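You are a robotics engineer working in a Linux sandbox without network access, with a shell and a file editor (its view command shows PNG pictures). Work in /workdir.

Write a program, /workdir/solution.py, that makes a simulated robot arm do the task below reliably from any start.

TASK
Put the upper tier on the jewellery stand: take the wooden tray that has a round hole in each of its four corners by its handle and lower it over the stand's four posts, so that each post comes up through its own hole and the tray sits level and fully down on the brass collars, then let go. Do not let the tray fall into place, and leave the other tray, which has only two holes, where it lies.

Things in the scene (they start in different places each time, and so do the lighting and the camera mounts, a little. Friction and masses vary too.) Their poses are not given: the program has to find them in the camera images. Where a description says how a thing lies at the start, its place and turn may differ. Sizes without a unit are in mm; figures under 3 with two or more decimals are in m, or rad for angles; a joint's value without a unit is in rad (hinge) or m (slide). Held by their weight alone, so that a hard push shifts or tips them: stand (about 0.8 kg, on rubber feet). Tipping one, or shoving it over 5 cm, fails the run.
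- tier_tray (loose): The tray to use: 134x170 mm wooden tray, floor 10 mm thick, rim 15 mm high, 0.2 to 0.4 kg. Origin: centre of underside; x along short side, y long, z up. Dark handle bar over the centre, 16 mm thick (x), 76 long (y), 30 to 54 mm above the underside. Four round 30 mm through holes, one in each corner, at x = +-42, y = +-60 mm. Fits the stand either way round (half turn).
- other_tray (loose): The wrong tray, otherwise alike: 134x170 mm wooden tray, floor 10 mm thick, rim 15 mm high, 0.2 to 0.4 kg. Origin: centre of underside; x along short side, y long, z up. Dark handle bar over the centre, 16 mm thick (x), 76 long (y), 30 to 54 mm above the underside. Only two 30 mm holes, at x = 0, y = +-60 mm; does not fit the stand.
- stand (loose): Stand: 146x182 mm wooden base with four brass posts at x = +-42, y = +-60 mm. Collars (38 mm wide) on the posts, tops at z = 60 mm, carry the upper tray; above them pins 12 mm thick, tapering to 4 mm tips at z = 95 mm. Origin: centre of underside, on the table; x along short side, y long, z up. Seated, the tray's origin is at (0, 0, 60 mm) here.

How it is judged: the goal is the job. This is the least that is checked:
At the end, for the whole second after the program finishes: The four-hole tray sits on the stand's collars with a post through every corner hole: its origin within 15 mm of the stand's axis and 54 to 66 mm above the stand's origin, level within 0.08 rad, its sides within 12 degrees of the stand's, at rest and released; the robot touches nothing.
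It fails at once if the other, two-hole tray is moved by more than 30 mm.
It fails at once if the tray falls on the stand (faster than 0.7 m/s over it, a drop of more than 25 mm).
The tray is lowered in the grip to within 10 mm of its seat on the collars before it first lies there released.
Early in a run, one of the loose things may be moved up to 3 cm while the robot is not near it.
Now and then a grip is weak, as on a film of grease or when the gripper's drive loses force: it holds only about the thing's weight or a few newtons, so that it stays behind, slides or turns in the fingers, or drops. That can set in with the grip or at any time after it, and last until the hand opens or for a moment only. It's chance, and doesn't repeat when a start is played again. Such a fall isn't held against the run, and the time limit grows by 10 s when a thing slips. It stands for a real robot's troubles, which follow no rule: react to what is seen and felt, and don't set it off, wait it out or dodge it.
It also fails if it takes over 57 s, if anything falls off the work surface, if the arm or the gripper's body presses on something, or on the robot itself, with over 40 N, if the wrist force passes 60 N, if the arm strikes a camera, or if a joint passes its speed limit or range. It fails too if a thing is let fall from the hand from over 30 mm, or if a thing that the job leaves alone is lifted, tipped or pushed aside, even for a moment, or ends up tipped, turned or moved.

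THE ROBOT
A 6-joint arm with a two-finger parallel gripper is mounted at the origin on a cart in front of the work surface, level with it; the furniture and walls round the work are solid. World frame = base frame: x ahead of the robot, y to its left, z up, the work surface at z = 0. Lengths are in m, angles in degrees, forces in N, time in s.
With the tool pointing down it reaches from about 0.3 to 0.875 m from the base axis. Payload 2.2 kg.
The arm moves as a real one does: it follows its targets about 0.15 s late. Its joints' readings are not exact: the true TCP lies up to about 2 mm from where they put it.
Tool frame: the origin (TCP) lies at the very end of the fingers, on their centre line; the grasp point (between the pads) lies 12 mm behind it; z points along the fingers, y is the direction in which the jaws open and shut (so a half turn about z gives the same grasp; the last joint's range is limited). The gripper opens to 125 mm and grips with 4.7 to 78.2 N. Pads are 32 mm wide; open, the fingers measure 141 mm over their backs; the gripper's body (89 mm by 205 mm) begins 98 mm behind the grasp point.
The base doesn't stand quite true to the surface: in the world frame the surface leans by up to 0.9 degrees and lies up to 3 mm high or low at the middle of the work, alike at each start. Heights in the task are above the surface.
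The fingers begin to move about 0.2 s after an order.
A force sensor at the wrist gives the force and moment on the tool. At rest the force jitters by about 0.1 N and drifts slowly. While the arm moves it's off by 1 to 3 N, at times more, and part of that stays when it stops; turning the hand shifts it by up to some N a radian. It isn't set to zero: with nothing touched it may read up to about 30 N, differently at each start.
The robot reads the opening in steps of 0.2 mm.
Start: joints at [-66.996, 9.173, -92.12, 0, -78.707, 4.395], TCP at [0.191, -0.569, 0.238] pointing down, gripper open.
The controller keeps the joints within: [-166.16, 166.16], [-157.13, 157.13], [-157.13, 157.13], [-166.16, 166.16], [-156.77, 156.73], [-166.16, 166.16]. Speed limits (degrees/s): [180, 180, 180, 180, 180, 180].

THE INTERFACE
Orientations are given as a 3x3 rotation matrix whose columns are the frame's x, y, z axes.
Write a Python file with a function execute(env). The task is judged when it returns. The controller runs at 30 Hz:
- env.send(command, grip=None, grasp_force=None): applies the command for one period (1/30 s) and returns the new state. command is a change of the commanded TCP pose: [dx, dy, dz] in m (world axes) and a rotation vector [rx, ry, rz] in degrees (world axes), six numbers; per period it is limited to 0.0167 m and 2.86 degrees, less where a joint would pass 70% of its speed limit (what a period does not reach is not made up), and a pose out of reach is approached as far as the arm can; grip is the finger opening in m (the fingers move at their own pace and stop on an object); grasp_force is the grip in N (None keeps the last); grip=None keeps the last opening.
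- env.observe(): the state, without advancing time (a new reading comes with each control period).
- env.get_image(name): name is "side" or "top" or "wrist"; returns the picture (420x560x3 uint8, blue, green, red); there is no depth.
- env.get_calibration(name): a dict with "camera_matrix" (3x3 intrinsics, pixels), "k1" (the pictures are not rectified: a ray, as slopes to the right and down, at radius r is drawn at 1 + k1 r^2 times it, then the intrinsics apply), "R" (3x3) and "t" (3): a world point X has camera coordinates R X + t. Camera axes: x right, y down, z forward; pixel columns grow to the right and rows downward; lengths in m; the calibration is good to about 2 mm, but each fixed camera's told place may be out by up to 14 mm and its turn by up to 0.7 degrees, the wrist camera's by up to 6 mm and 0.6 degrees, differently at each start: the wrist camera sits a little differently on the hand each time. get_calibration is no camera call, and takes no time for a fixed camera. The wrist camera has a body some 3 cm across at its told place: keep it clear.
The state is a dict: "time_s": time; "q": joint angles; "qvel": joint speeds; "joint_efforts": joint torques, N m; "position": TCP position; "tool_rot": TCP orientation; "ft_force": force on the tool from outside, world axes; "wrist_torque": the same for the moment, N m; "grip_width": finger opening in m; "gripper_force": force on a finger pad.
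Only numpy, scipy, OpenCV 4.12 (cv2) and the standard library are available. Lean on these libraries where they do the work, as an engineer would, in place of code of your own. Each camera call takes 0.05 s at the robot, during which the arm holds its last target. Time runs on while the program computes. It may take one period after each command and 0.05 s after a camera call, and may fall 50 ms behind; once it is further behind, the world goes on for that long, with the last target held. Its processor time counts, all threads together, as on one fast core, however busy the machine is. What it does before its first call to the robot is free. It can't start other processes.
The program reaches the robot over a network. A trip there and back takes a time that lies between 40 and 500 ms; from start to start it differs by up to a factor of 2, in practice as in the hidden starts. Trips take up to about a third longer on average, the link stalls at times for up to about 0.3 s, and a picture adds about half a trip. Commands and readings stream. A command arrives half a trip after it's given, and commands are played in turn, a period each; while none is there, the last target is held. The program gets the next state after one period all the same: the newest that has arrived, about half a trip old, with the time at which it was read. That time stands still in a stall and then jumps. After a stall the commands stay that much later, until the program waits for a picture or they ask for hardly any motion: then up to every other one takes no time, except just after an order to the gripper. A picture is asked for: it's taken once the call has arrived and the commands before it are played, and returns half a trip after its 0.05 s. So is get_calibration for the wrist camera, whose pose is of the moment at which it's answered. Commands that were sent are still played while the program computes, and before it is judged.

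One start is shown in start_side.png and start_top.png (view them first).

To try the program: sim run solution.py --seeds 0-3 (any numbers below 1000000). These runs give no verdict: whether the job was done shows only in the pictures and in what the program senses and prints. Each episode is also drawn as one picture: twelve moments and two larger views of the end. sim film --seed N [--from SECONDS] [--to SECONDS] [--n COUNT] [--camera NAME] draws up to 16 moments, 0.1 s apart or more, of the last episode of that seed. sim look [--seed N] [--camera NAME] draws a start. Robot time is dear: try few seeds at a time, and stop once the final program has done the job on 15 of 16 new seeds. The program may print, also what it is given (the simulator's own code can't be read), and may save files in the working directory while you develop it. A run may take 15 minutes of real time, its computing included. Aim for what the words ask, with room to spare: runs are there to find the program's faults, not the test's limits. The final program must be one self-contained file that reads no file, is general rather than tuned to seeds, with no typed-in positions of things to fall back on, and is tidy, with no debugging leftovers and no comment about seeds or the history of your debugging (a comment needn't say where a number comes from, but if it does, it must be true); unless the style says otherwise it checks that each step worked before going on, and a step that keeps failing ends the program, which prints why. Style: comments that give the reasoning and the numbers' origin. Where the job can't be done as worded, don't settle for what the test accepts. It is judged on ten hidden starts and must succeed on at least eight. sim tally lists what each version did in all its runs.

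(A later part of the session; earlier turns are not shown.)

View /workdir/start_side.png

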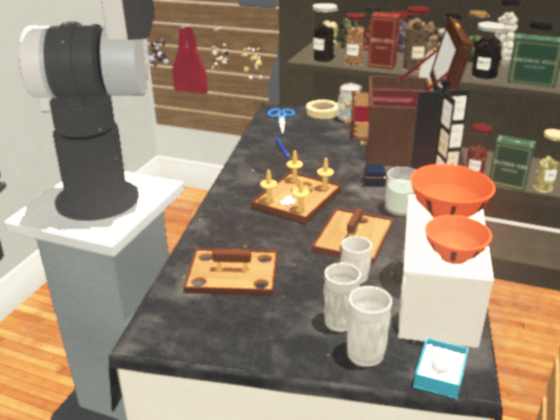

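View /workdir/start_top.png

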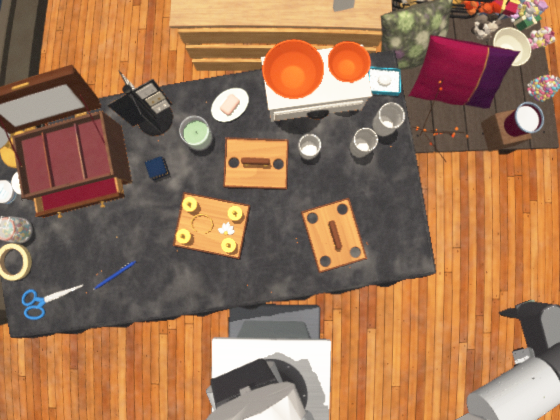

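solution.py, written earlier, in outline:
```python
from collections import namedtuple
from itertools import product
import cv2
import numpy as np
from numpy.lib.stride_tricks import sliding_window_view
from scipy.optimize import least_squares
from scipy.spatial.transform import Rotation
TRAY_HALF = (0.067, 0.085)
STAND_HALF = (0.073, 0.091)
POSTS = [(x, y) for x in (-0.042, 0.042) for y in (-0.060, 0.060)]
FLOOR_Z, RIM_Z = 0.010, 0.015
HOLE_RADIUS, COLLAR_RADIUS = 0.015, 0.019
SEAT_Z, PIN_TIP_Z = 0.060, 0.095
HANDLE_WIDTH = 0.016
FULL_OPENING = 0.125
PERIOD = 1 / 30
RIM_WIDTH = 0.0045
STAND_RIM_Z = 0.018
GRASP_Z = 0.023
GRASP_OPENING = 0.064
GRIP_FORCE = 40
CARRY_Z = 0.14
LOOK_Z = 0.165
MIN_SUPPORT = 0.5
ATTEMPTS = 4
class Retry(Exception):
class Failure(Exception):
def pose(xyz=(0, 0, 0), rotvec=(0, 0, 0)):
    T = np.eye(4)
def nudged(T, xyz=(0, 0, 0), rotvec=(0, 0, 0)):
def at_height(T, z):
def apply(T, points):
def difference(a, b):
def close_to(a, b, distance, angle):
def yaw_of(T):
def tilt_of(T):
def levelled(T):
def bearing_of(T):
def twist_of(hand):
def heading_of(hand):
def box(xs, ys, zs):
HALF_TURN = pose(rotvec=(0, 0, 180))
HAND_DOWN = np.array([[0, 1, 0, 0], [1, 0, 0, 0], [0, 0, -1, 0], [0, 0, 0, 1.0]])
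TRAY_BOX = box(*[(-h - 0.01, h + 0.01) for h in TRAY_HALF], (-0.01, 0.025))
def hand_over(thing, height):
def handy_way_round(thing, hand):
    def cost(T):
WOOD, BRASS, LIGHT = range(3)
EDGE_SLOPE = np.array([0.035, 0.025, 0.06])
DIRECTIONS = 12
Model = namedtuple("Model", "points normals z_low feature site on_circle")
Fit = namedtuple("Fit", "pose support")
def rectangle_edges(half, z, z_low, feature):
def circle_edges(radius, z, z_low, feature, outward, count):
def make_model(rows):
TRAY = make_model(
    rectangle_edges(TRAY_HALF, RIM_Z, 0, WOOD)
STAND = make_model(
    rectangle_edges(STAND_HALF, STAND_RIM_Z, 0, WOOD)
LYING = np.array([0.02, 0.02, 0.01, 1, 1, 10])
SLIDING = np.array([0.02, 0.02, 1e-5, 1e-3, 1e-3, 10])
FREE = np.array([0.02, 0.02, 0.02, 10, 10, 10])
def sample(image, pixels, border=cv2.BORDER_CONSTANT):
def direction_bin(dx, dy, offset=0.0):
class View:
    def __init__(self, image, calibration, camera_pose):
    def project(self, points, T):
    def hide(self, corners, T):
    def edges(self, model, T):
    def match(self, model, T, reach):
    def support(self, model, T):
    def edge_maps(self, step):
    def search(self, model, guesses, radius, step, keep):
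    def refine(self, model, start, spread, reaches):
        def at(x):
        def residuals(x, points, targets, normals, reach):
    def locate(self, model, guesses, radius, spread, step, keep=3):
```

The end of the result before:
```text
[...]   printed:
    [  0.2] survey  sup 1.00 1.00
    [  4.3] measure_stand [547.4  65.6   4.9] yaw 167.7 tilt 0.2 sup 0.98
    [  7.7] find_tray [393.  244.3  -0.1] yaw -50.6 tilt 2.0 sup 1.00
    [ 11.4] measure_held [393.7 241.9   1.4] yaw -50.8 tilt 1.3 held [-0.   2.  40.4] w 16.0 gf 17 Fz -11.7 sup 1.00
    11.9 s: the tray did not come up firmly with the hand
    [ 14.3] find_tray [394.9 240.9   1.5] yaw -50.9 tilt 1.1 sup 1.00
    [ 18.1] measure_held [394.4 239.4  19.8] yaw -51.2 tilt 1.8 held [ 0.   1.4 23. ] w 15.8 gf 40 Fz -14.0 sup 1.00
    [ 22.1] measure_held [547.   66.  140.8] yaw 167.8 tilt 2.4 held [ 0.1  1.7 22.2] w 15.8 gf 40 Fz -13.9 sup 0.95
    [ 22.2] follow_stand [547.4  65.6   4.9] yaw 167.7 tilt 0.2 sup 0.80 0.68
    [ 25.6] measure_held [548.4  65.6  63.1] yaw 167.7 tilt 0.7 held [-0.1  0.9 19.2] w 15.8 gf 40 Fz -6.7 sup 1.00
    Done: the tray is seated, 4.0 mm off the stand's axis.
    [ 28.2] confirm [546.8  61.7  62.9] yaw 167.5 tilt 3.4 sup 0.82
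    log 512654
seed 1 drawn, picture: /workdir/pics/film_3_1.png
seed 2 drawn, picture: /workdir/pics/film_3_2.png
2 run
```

```bash
cd /workdir; sed -i "s|tag='%.0f'.*|tag='%05d'%(abs(env.get_calibration('top')['t'][0])*1e7%1e5)|" dev/tail.py
cat > dev/show.py <<'E'
import sys,pickle; sys.path.insert(0,'.')
from solution import *
L=pickle.load(open(f'dev/log_{sys.argv[1]}.pkl','rb'))
idx=[int(a) for a in sys.argv[2:]] or range(len(L['views']))
out=[]
for i in idx:
    d=L['views'][i];c=d['cal'];v=View(d['im'],c,d['cam']);v.hidden=d['hidden']
    im=cv2.undistort(d['im'],v.K,np.array([c['k1'],0,0,0])); S=1.15 if len(idx)>4 else 1.75
    cv2.drawContours(im,cv2.findContours(d['hidden'],cv2.RETR_LIST,1)[0],-1,(0,160,0),1)
    im=cv2.resize(im,None,fx=S,fy=S)
    for t in (True,False):
        F=[f for f in L['fits'] if f[0]==i and f[1]==t]
        if not F: continue
        f=max(F,key=lambda f:f[3]);m=TRAY if t else STAND
        found=v.match(m,f[2],2)[3]
        for p,ok in zip(v.edges(m,f[2])[1],found): cv2.circle(im,tuple(np.rint((p+.5)*S-.5).astype(int)),1,(255,0,0) if ok else (0,0,255),-1)
    cv2.putText(im,f"{i} {d['name']} {d['state']['time_s']:.1f}",(5,20),0,.7,(0,255,255),2);out.append(im)
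n=3 if len(idx)>4 else 2
while len(out)%n: out.append(out[0]*0)
cv2.imwrite('m.png',np.vstack([np.hstack(out[i:i+n]) for i in range(0,len(out),n)]))
E
python3 dev/show.py 512654
```

View /workdir/m.png

View /workdir/pics/film_3_2.png

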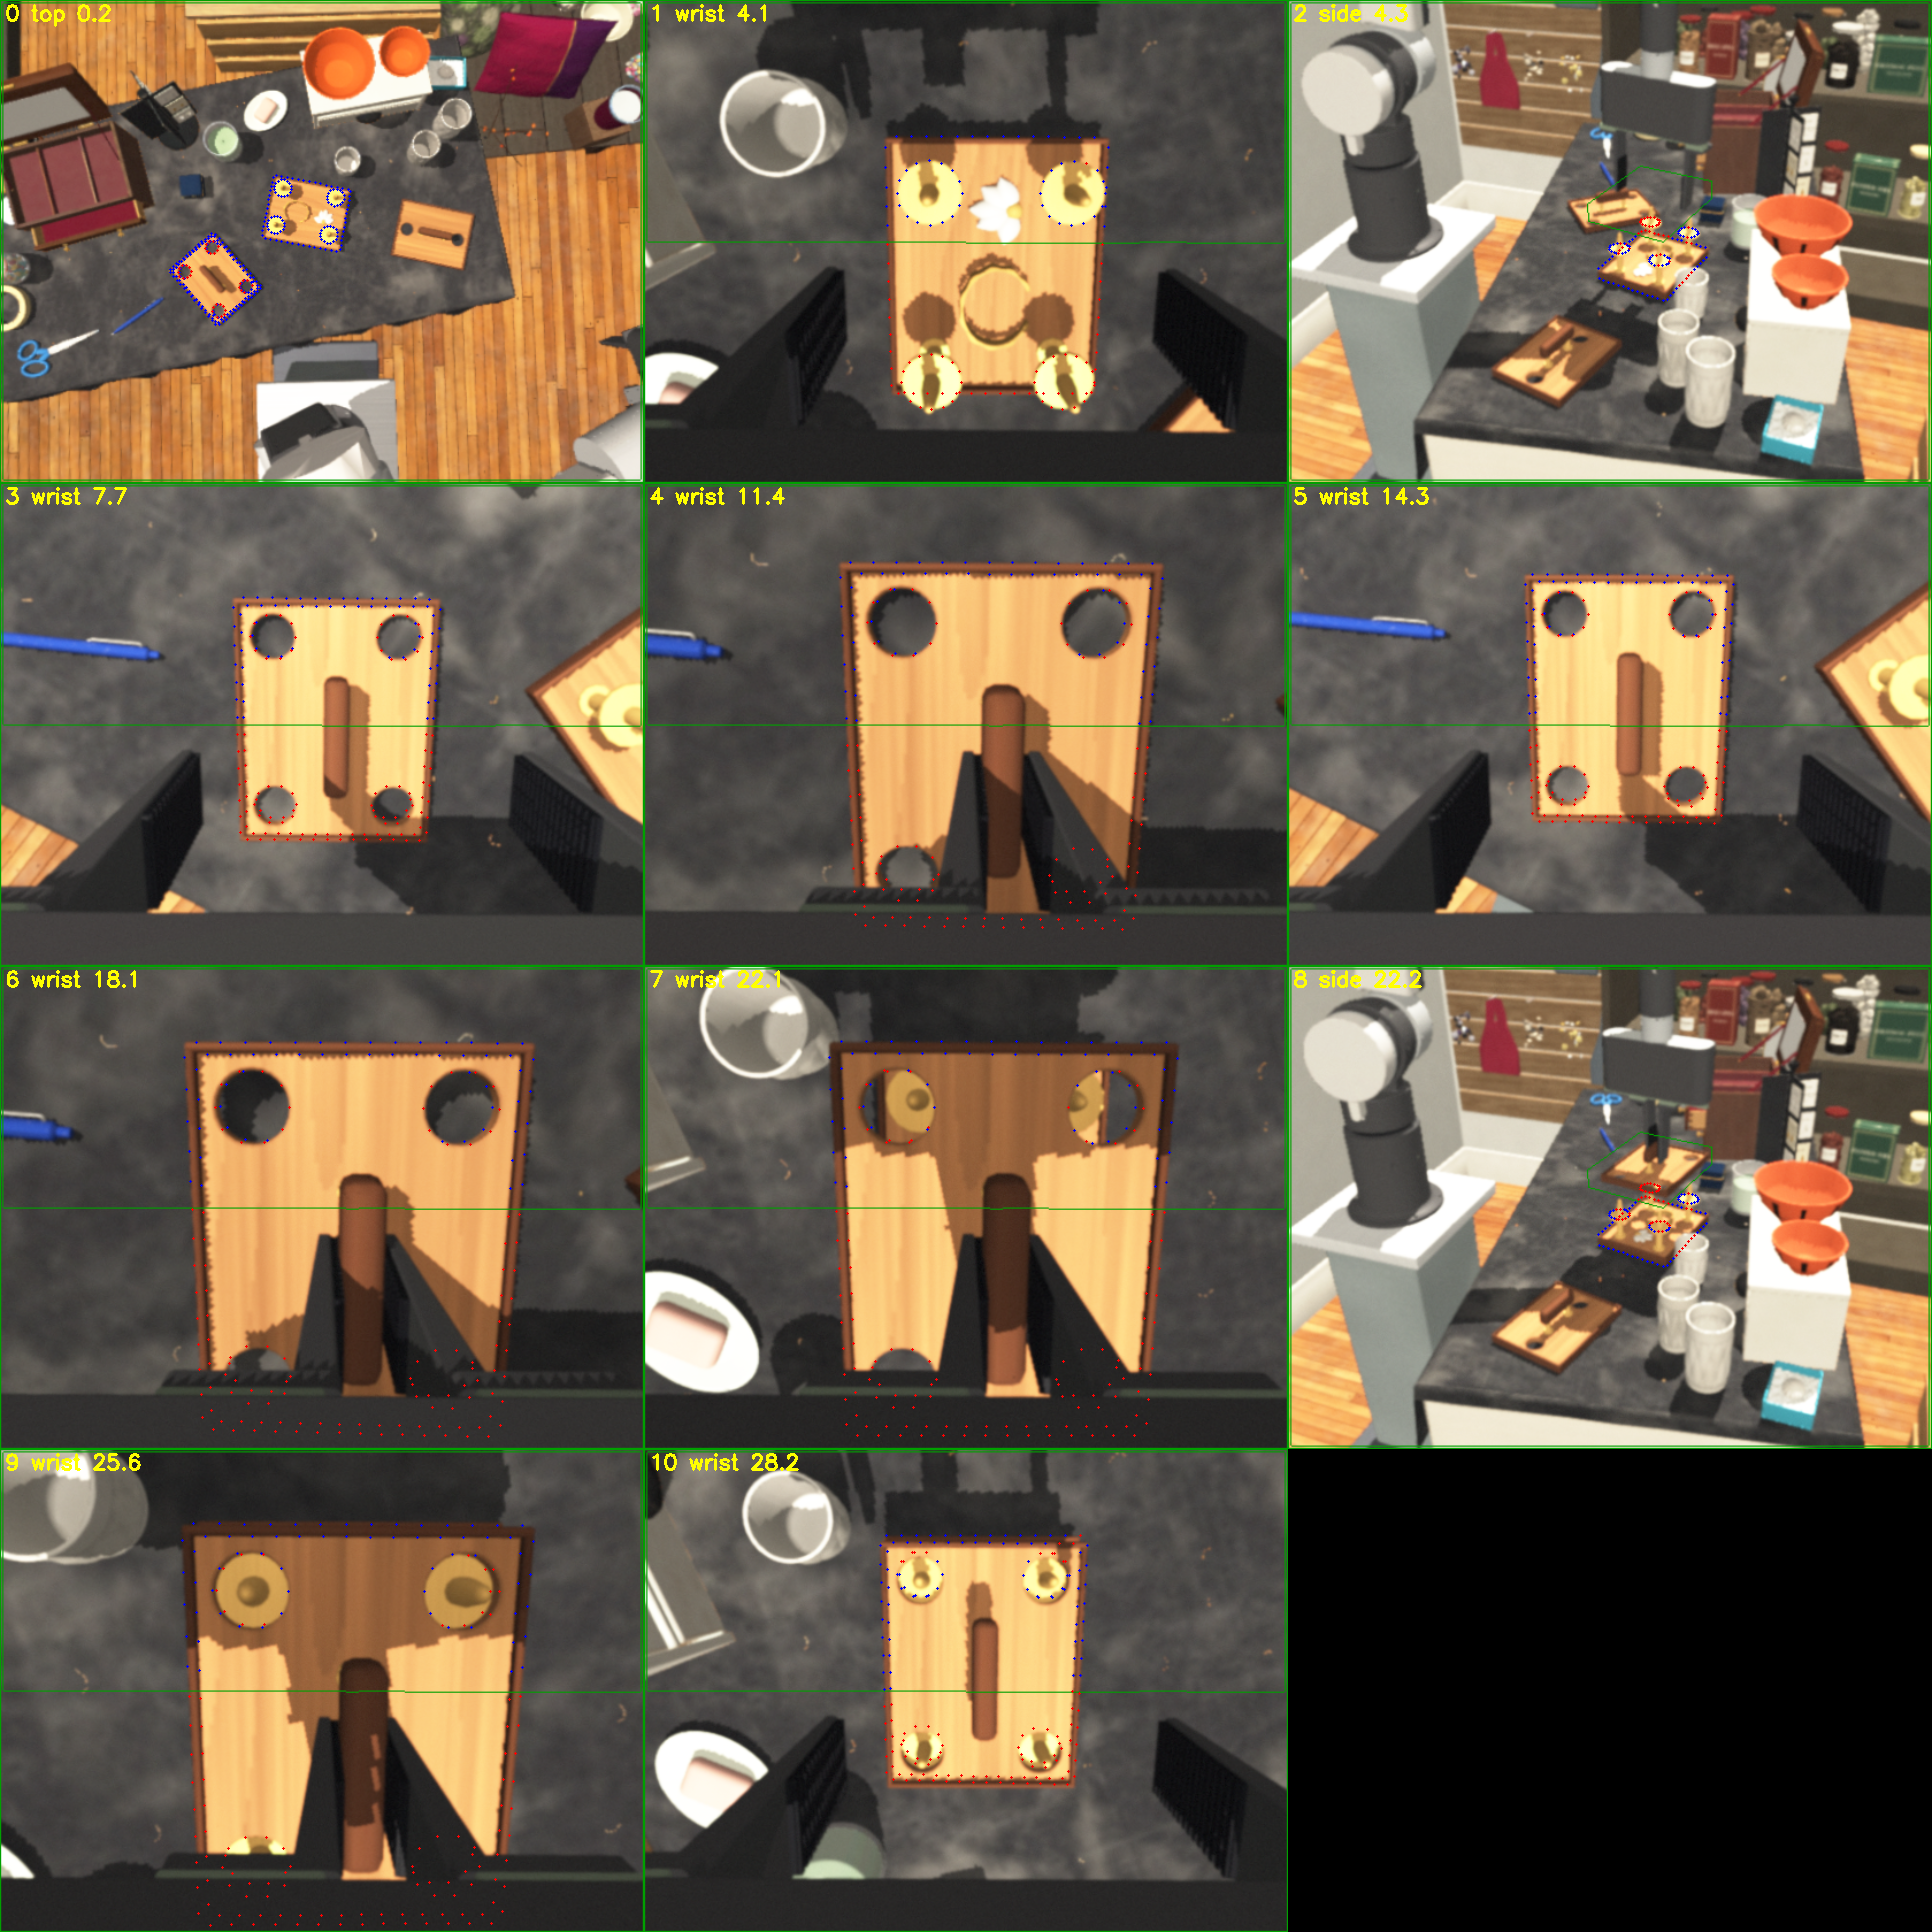

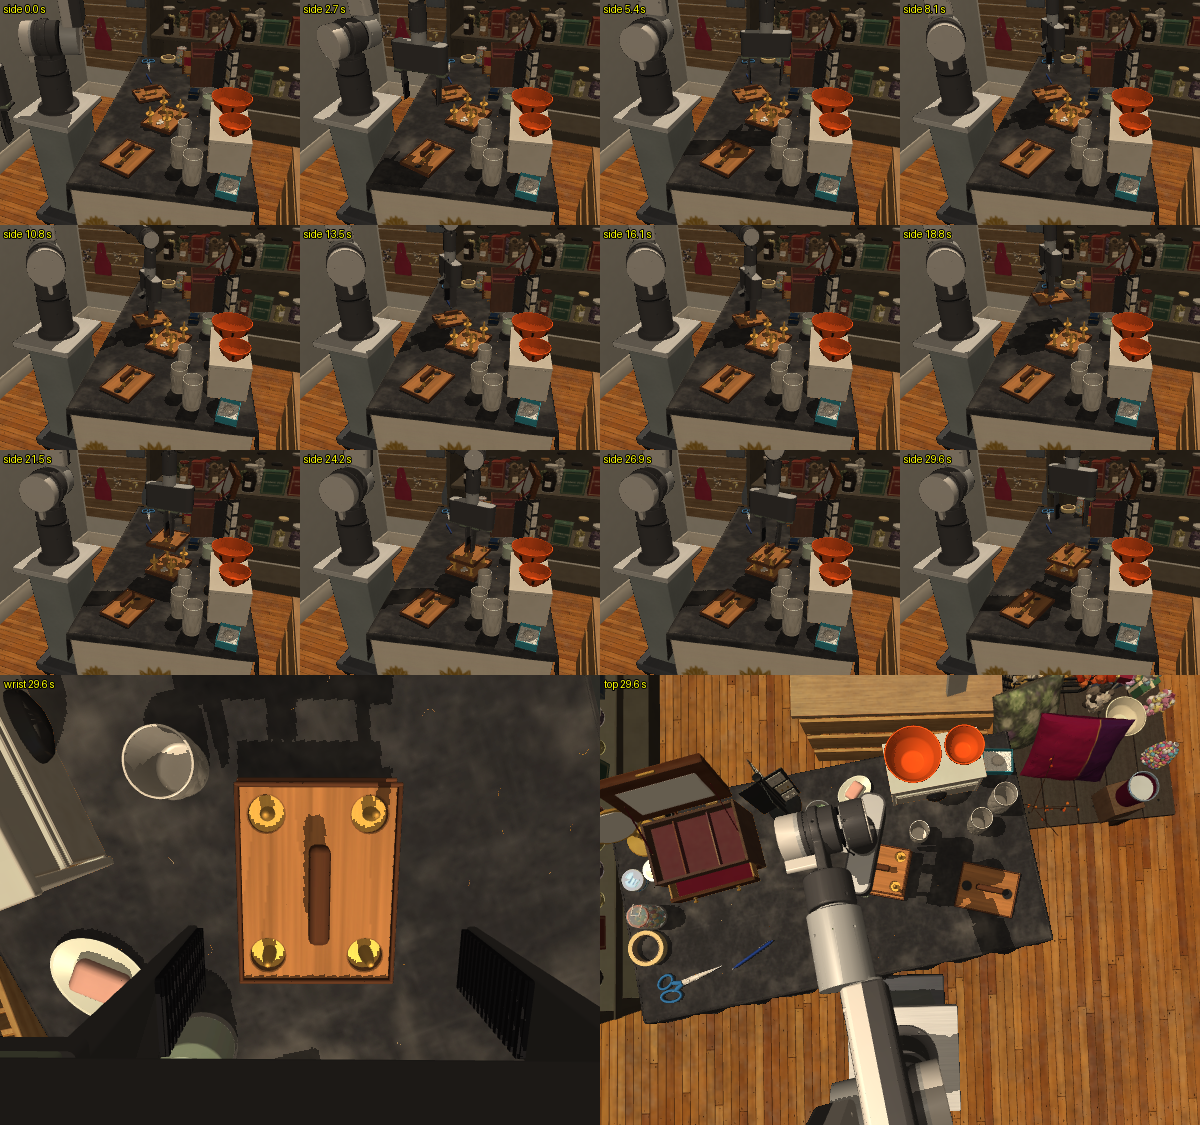

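```bash
cd /workdir; cat > dev/t3.py <<'E'
import sys,pickle; sys.path.insert(0,'.')
from solution import *
np.set_printoptions(precision=2,suppress=True,linewidth=170)
L=pickle.load(open('dev/log_512654.pkl','rb'))
for s in L['states']:
    t=s['time_s']
    if (9.7<t<12 or 23<t<26.2) and int(t*30+.5)%3==0: print(f"{t:.2f} z {s['position'][2]*1000:.1f} cmd {s['cmd'][2]*1000:.2f} F {s['ft_force']} M {s['wrist_torque']} w {s['grip_width']*1000:.1f} gf {s['gripper_force']:.1f}")
out=[]
for i in (2,8):
    im=L['views'][i]['im'][150:280,250:400]
    b,g,r=cv2.split(cv2.GaussianBlur(im.astype(np.float32),(0,0),.8))
    out.append(np.hstack([im]+[cv2.applyColorMap(np.clip(f*300,0,255).astype('u1'),cv2.COLORMAP_TURBO) for f in ((g-b)/(abs(r-b)+40),(g-b)/(abs(r-b)+15),(r-b)/(r+b+20))]))
cv2.imwrite('m.png',cv2.resize(np.vstack(out),None,fx=3,fy=3))
E
python3 dev/t3.py
```

View /workdir/m.png

```text
9.80 z 22.7 cmd 0.00 F [ -1.61  -0.62 -10.78] M [ 0.18  0.09 -0.02] w 64.0 gf 0.0
9.90 z 22.5 cmd 0.00 F [ -1.64  -0.28 -10.34] M [ 0.18  0.06 -0.03] w 64.0 gf 0.0
9.99 z 22.6 cmd 0.00 F [ -1.73  -0.29 -10.47] M [ 0.18  0.08 -0.02] w 64.0 gf 0.0
10.09 z 22.6 cmd 0.00 F [ -1.61  -0.46 -10.34] M [ 0.19  0.07 -0.03] w 64.0 gf 0.0
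10.19 z 22.3 cmd 0.00 F [ -1.93  -0.62 -10.5 ] M [ 0.19  0.07 -0.02] w 62.1 gf 0.0
10.30 z 22.1 cmd 0.00 F [ -1.63  -0.46 -10.57] M [ 0.18  0.07 -0.03] w 38.4 gf 0.0
10.39 z 22.1 cmd 0.00 F [ -1.32  -1.79 -12.41] M [-0.14 -0.03 -0.05] w 15.8 gf 40.3
10.49 z 22.1 cmd 0.00 F [ -1.71  -0.59 -10.93] M [ 0.12  0.01 -0.03] w 15.8 gf 40.0
10.60 z 22.1 cmd 0.00 F [ -1.86  -0.36 -10.39] M [0.14 0.07 0.01] w 15.8 gf 25.4
10.70 z 22.1 cmd 1.64 F [ -1.61  -0.22 -10.55] M [0.16 0.07 0.01] w 16.0 gf 16.6
10.79 z 22.1 cmd 2.48 F [ -2.05  -0.05 -10.84] M [ 0.22  0.11 -0.01] w 16.0 gf 16.5
10.89 z 23.7 cmd 2.06 F [ -2.02  -0.24 -11.86] M [ 0.17  0.01 -0.01] w 16.0 gf 16.5
10.99 z 29.5 cmd 0.39 F [ -1.53  -0.96 -12.38] M [-0.03 -0.01 -0.02] w 16.0 gf 16.5
11.10 z 37.6 cmd 0.00 F [ -2.71  -0.15 -11.07] M [ 0.08 -0.   -0.04] w 16.0 gf 16.5
11.20 z 41.3 cmd 0.00 F [ -1.77   0.45 -10.84] M [ 0.2   0.07 -0.03] w 16.0 gf 16.5
11.30 z 41.7 cmd 0.00 F [ -1.55   0.15 -11.57] M [ 0.19 -0.08 -0.01] w 16.0 gf 16.5
11.61 z 41.9 cmd -0.40 F [ -1.57  -0.04 -11.55] M [ 0.14 -0.08 -0.02] w 16.0 gf 16.5
11.81 z 41.2 cmd 0.00 F [-1.57 -0.68 -8.63] M [ 0.06  0.02 -0.01] w 16.0 gf 16.5
23.10 z 134.7 cmd -0.34 F [ -0.95  -3.48 -13.75] M [ 0.02 -0.18  0.05] w 15.8 gf 40.0
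23.21 z 134.8 cmd -0.92 F [ -0.67  -3.32 -13.77] M [ 0.04 -0.2   0.05] w 15.8 gf 40.0
23.31 z 134.6 cmd -1.37 F [ -1.12  -3.42 -13.5 ] M [ 0.02 -0.14  0.06] w 15.8 gf 40.0
23.41 z 133.5 cmd -1.69 F [ -0.1   -3.19 -13.14] M [ 0.03 -0.26  0.05] w 15.8 gf 40.0
23.51 z 129.2 cmd -1.88 F [ -1.06  -3.73 -12.88] M [ 0.03 -0.17  0.04] w 15.8 gf 40.0
23.60 z 124.0 cmd -1.95 F [ -0.51  -3.49 -13.2 ] M [ 0.03 -0.15  0.05] w 15.8 gf 40.0
23.70 z 118.4 cmd -1.88 F [ -0.48  -3.45 -13.25] M [ 0.03 -0.19  0.05] w 15.8 gf 40.0
23.80 z 112.6 cmd -1.69 F [ -0.58  -3.66 -12.75] M [ 0.03 -0.18  0.06] w 15.8 gf 40.0
23.90 z 106.9 cmd -1.37 F [ -1.33  -3.41 -13.43] M [ 0.03 -0.19  0.05] w 15.8 gf 40.0
24.01 z 101.2 cmd -0.92 F [ -0.96  -3.98 -14.45] M [ 0.04 -0.19  0.05] w 15.8 gf 40.0
24.11 z 96.8 cmd -0.34 F [ -0.41  -3.13 -13.88] M [ 0.03 -0.18  0.06] w 15.8 gf 40.0
24.21 z 93.7 cmd 0.00 F [ -0.68  -3.57 -13.7 ] M [ 0.04 -0.18  0.06] w 15.8 gf 40.0
24.30 z 92.1 cmd 0.00 F [ -0.96  -3.5  -14.14] M [ 0.02 -0.19  0.05] w 15.8 gf 40.0
24.41 z 91.8 cmd -0.40 F [ -0.95  -3.59 -13.7 ] M [ 0.03 -0.2   0.05] w 15.8 gf 40.0
24.50 z 91.8 cmd -0.40 F [ -0.96  -3.75 -13.56] M [ 0.02 -0.18  0.06] w 15.8 gf 40.0
24.60 z 91.0 cmd -0.40 F [ -0.74  -3.54 -13.57] M [ 0.02 -0.19  0.06] w 15.8 gf 40.0
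24.70 z 89.6 cmd -0.40 F [ -1.06  -3.94 -14.27] M [ 0.02 -0.17  0.05] w 15.8 gf 40.0
24.81 z 88.2 cmd -0.40 F [ -0.96  -3.23 -13.96] M [ 0.02 -0.18  0.04] w 15.8 gf 40.0
24.90 z 87.2 cmd -0.40 F [ -0.87  -3.15 -13.72] M [ 0.03 -0.2   0.05] w 15.8 gf 40.0
25.00 z 86.3 cmd -0.40 F [ -1.59  -3.05 -11.25] M [-0.04 -0.13  0.04] w 15.8 gf 40.0
25.21 z 85.0 cmd -0.00 F [-2.41 -3.09 -6.66] M [0.02 0.03 0.03] w 15.8 gf 40.0
25.31 z 84.1 cmd 0.00 F [-1.97 -3.08 -7.2 ] M [ 0.03 -0.05  0.03] w 15.8 gf 40.0
25.40 z 83.3 cmd 0.00 F [-1.69 -2.98 -6.83] M [ 0.03 -0.12  0.04] w 15.8 gf 40.0
25.79 z 82.2 cmd 0.00 F [-0.78 -3.58 -6.56] M [-0.06 -0.43  0.04] w 15.8 gf 40.0
```

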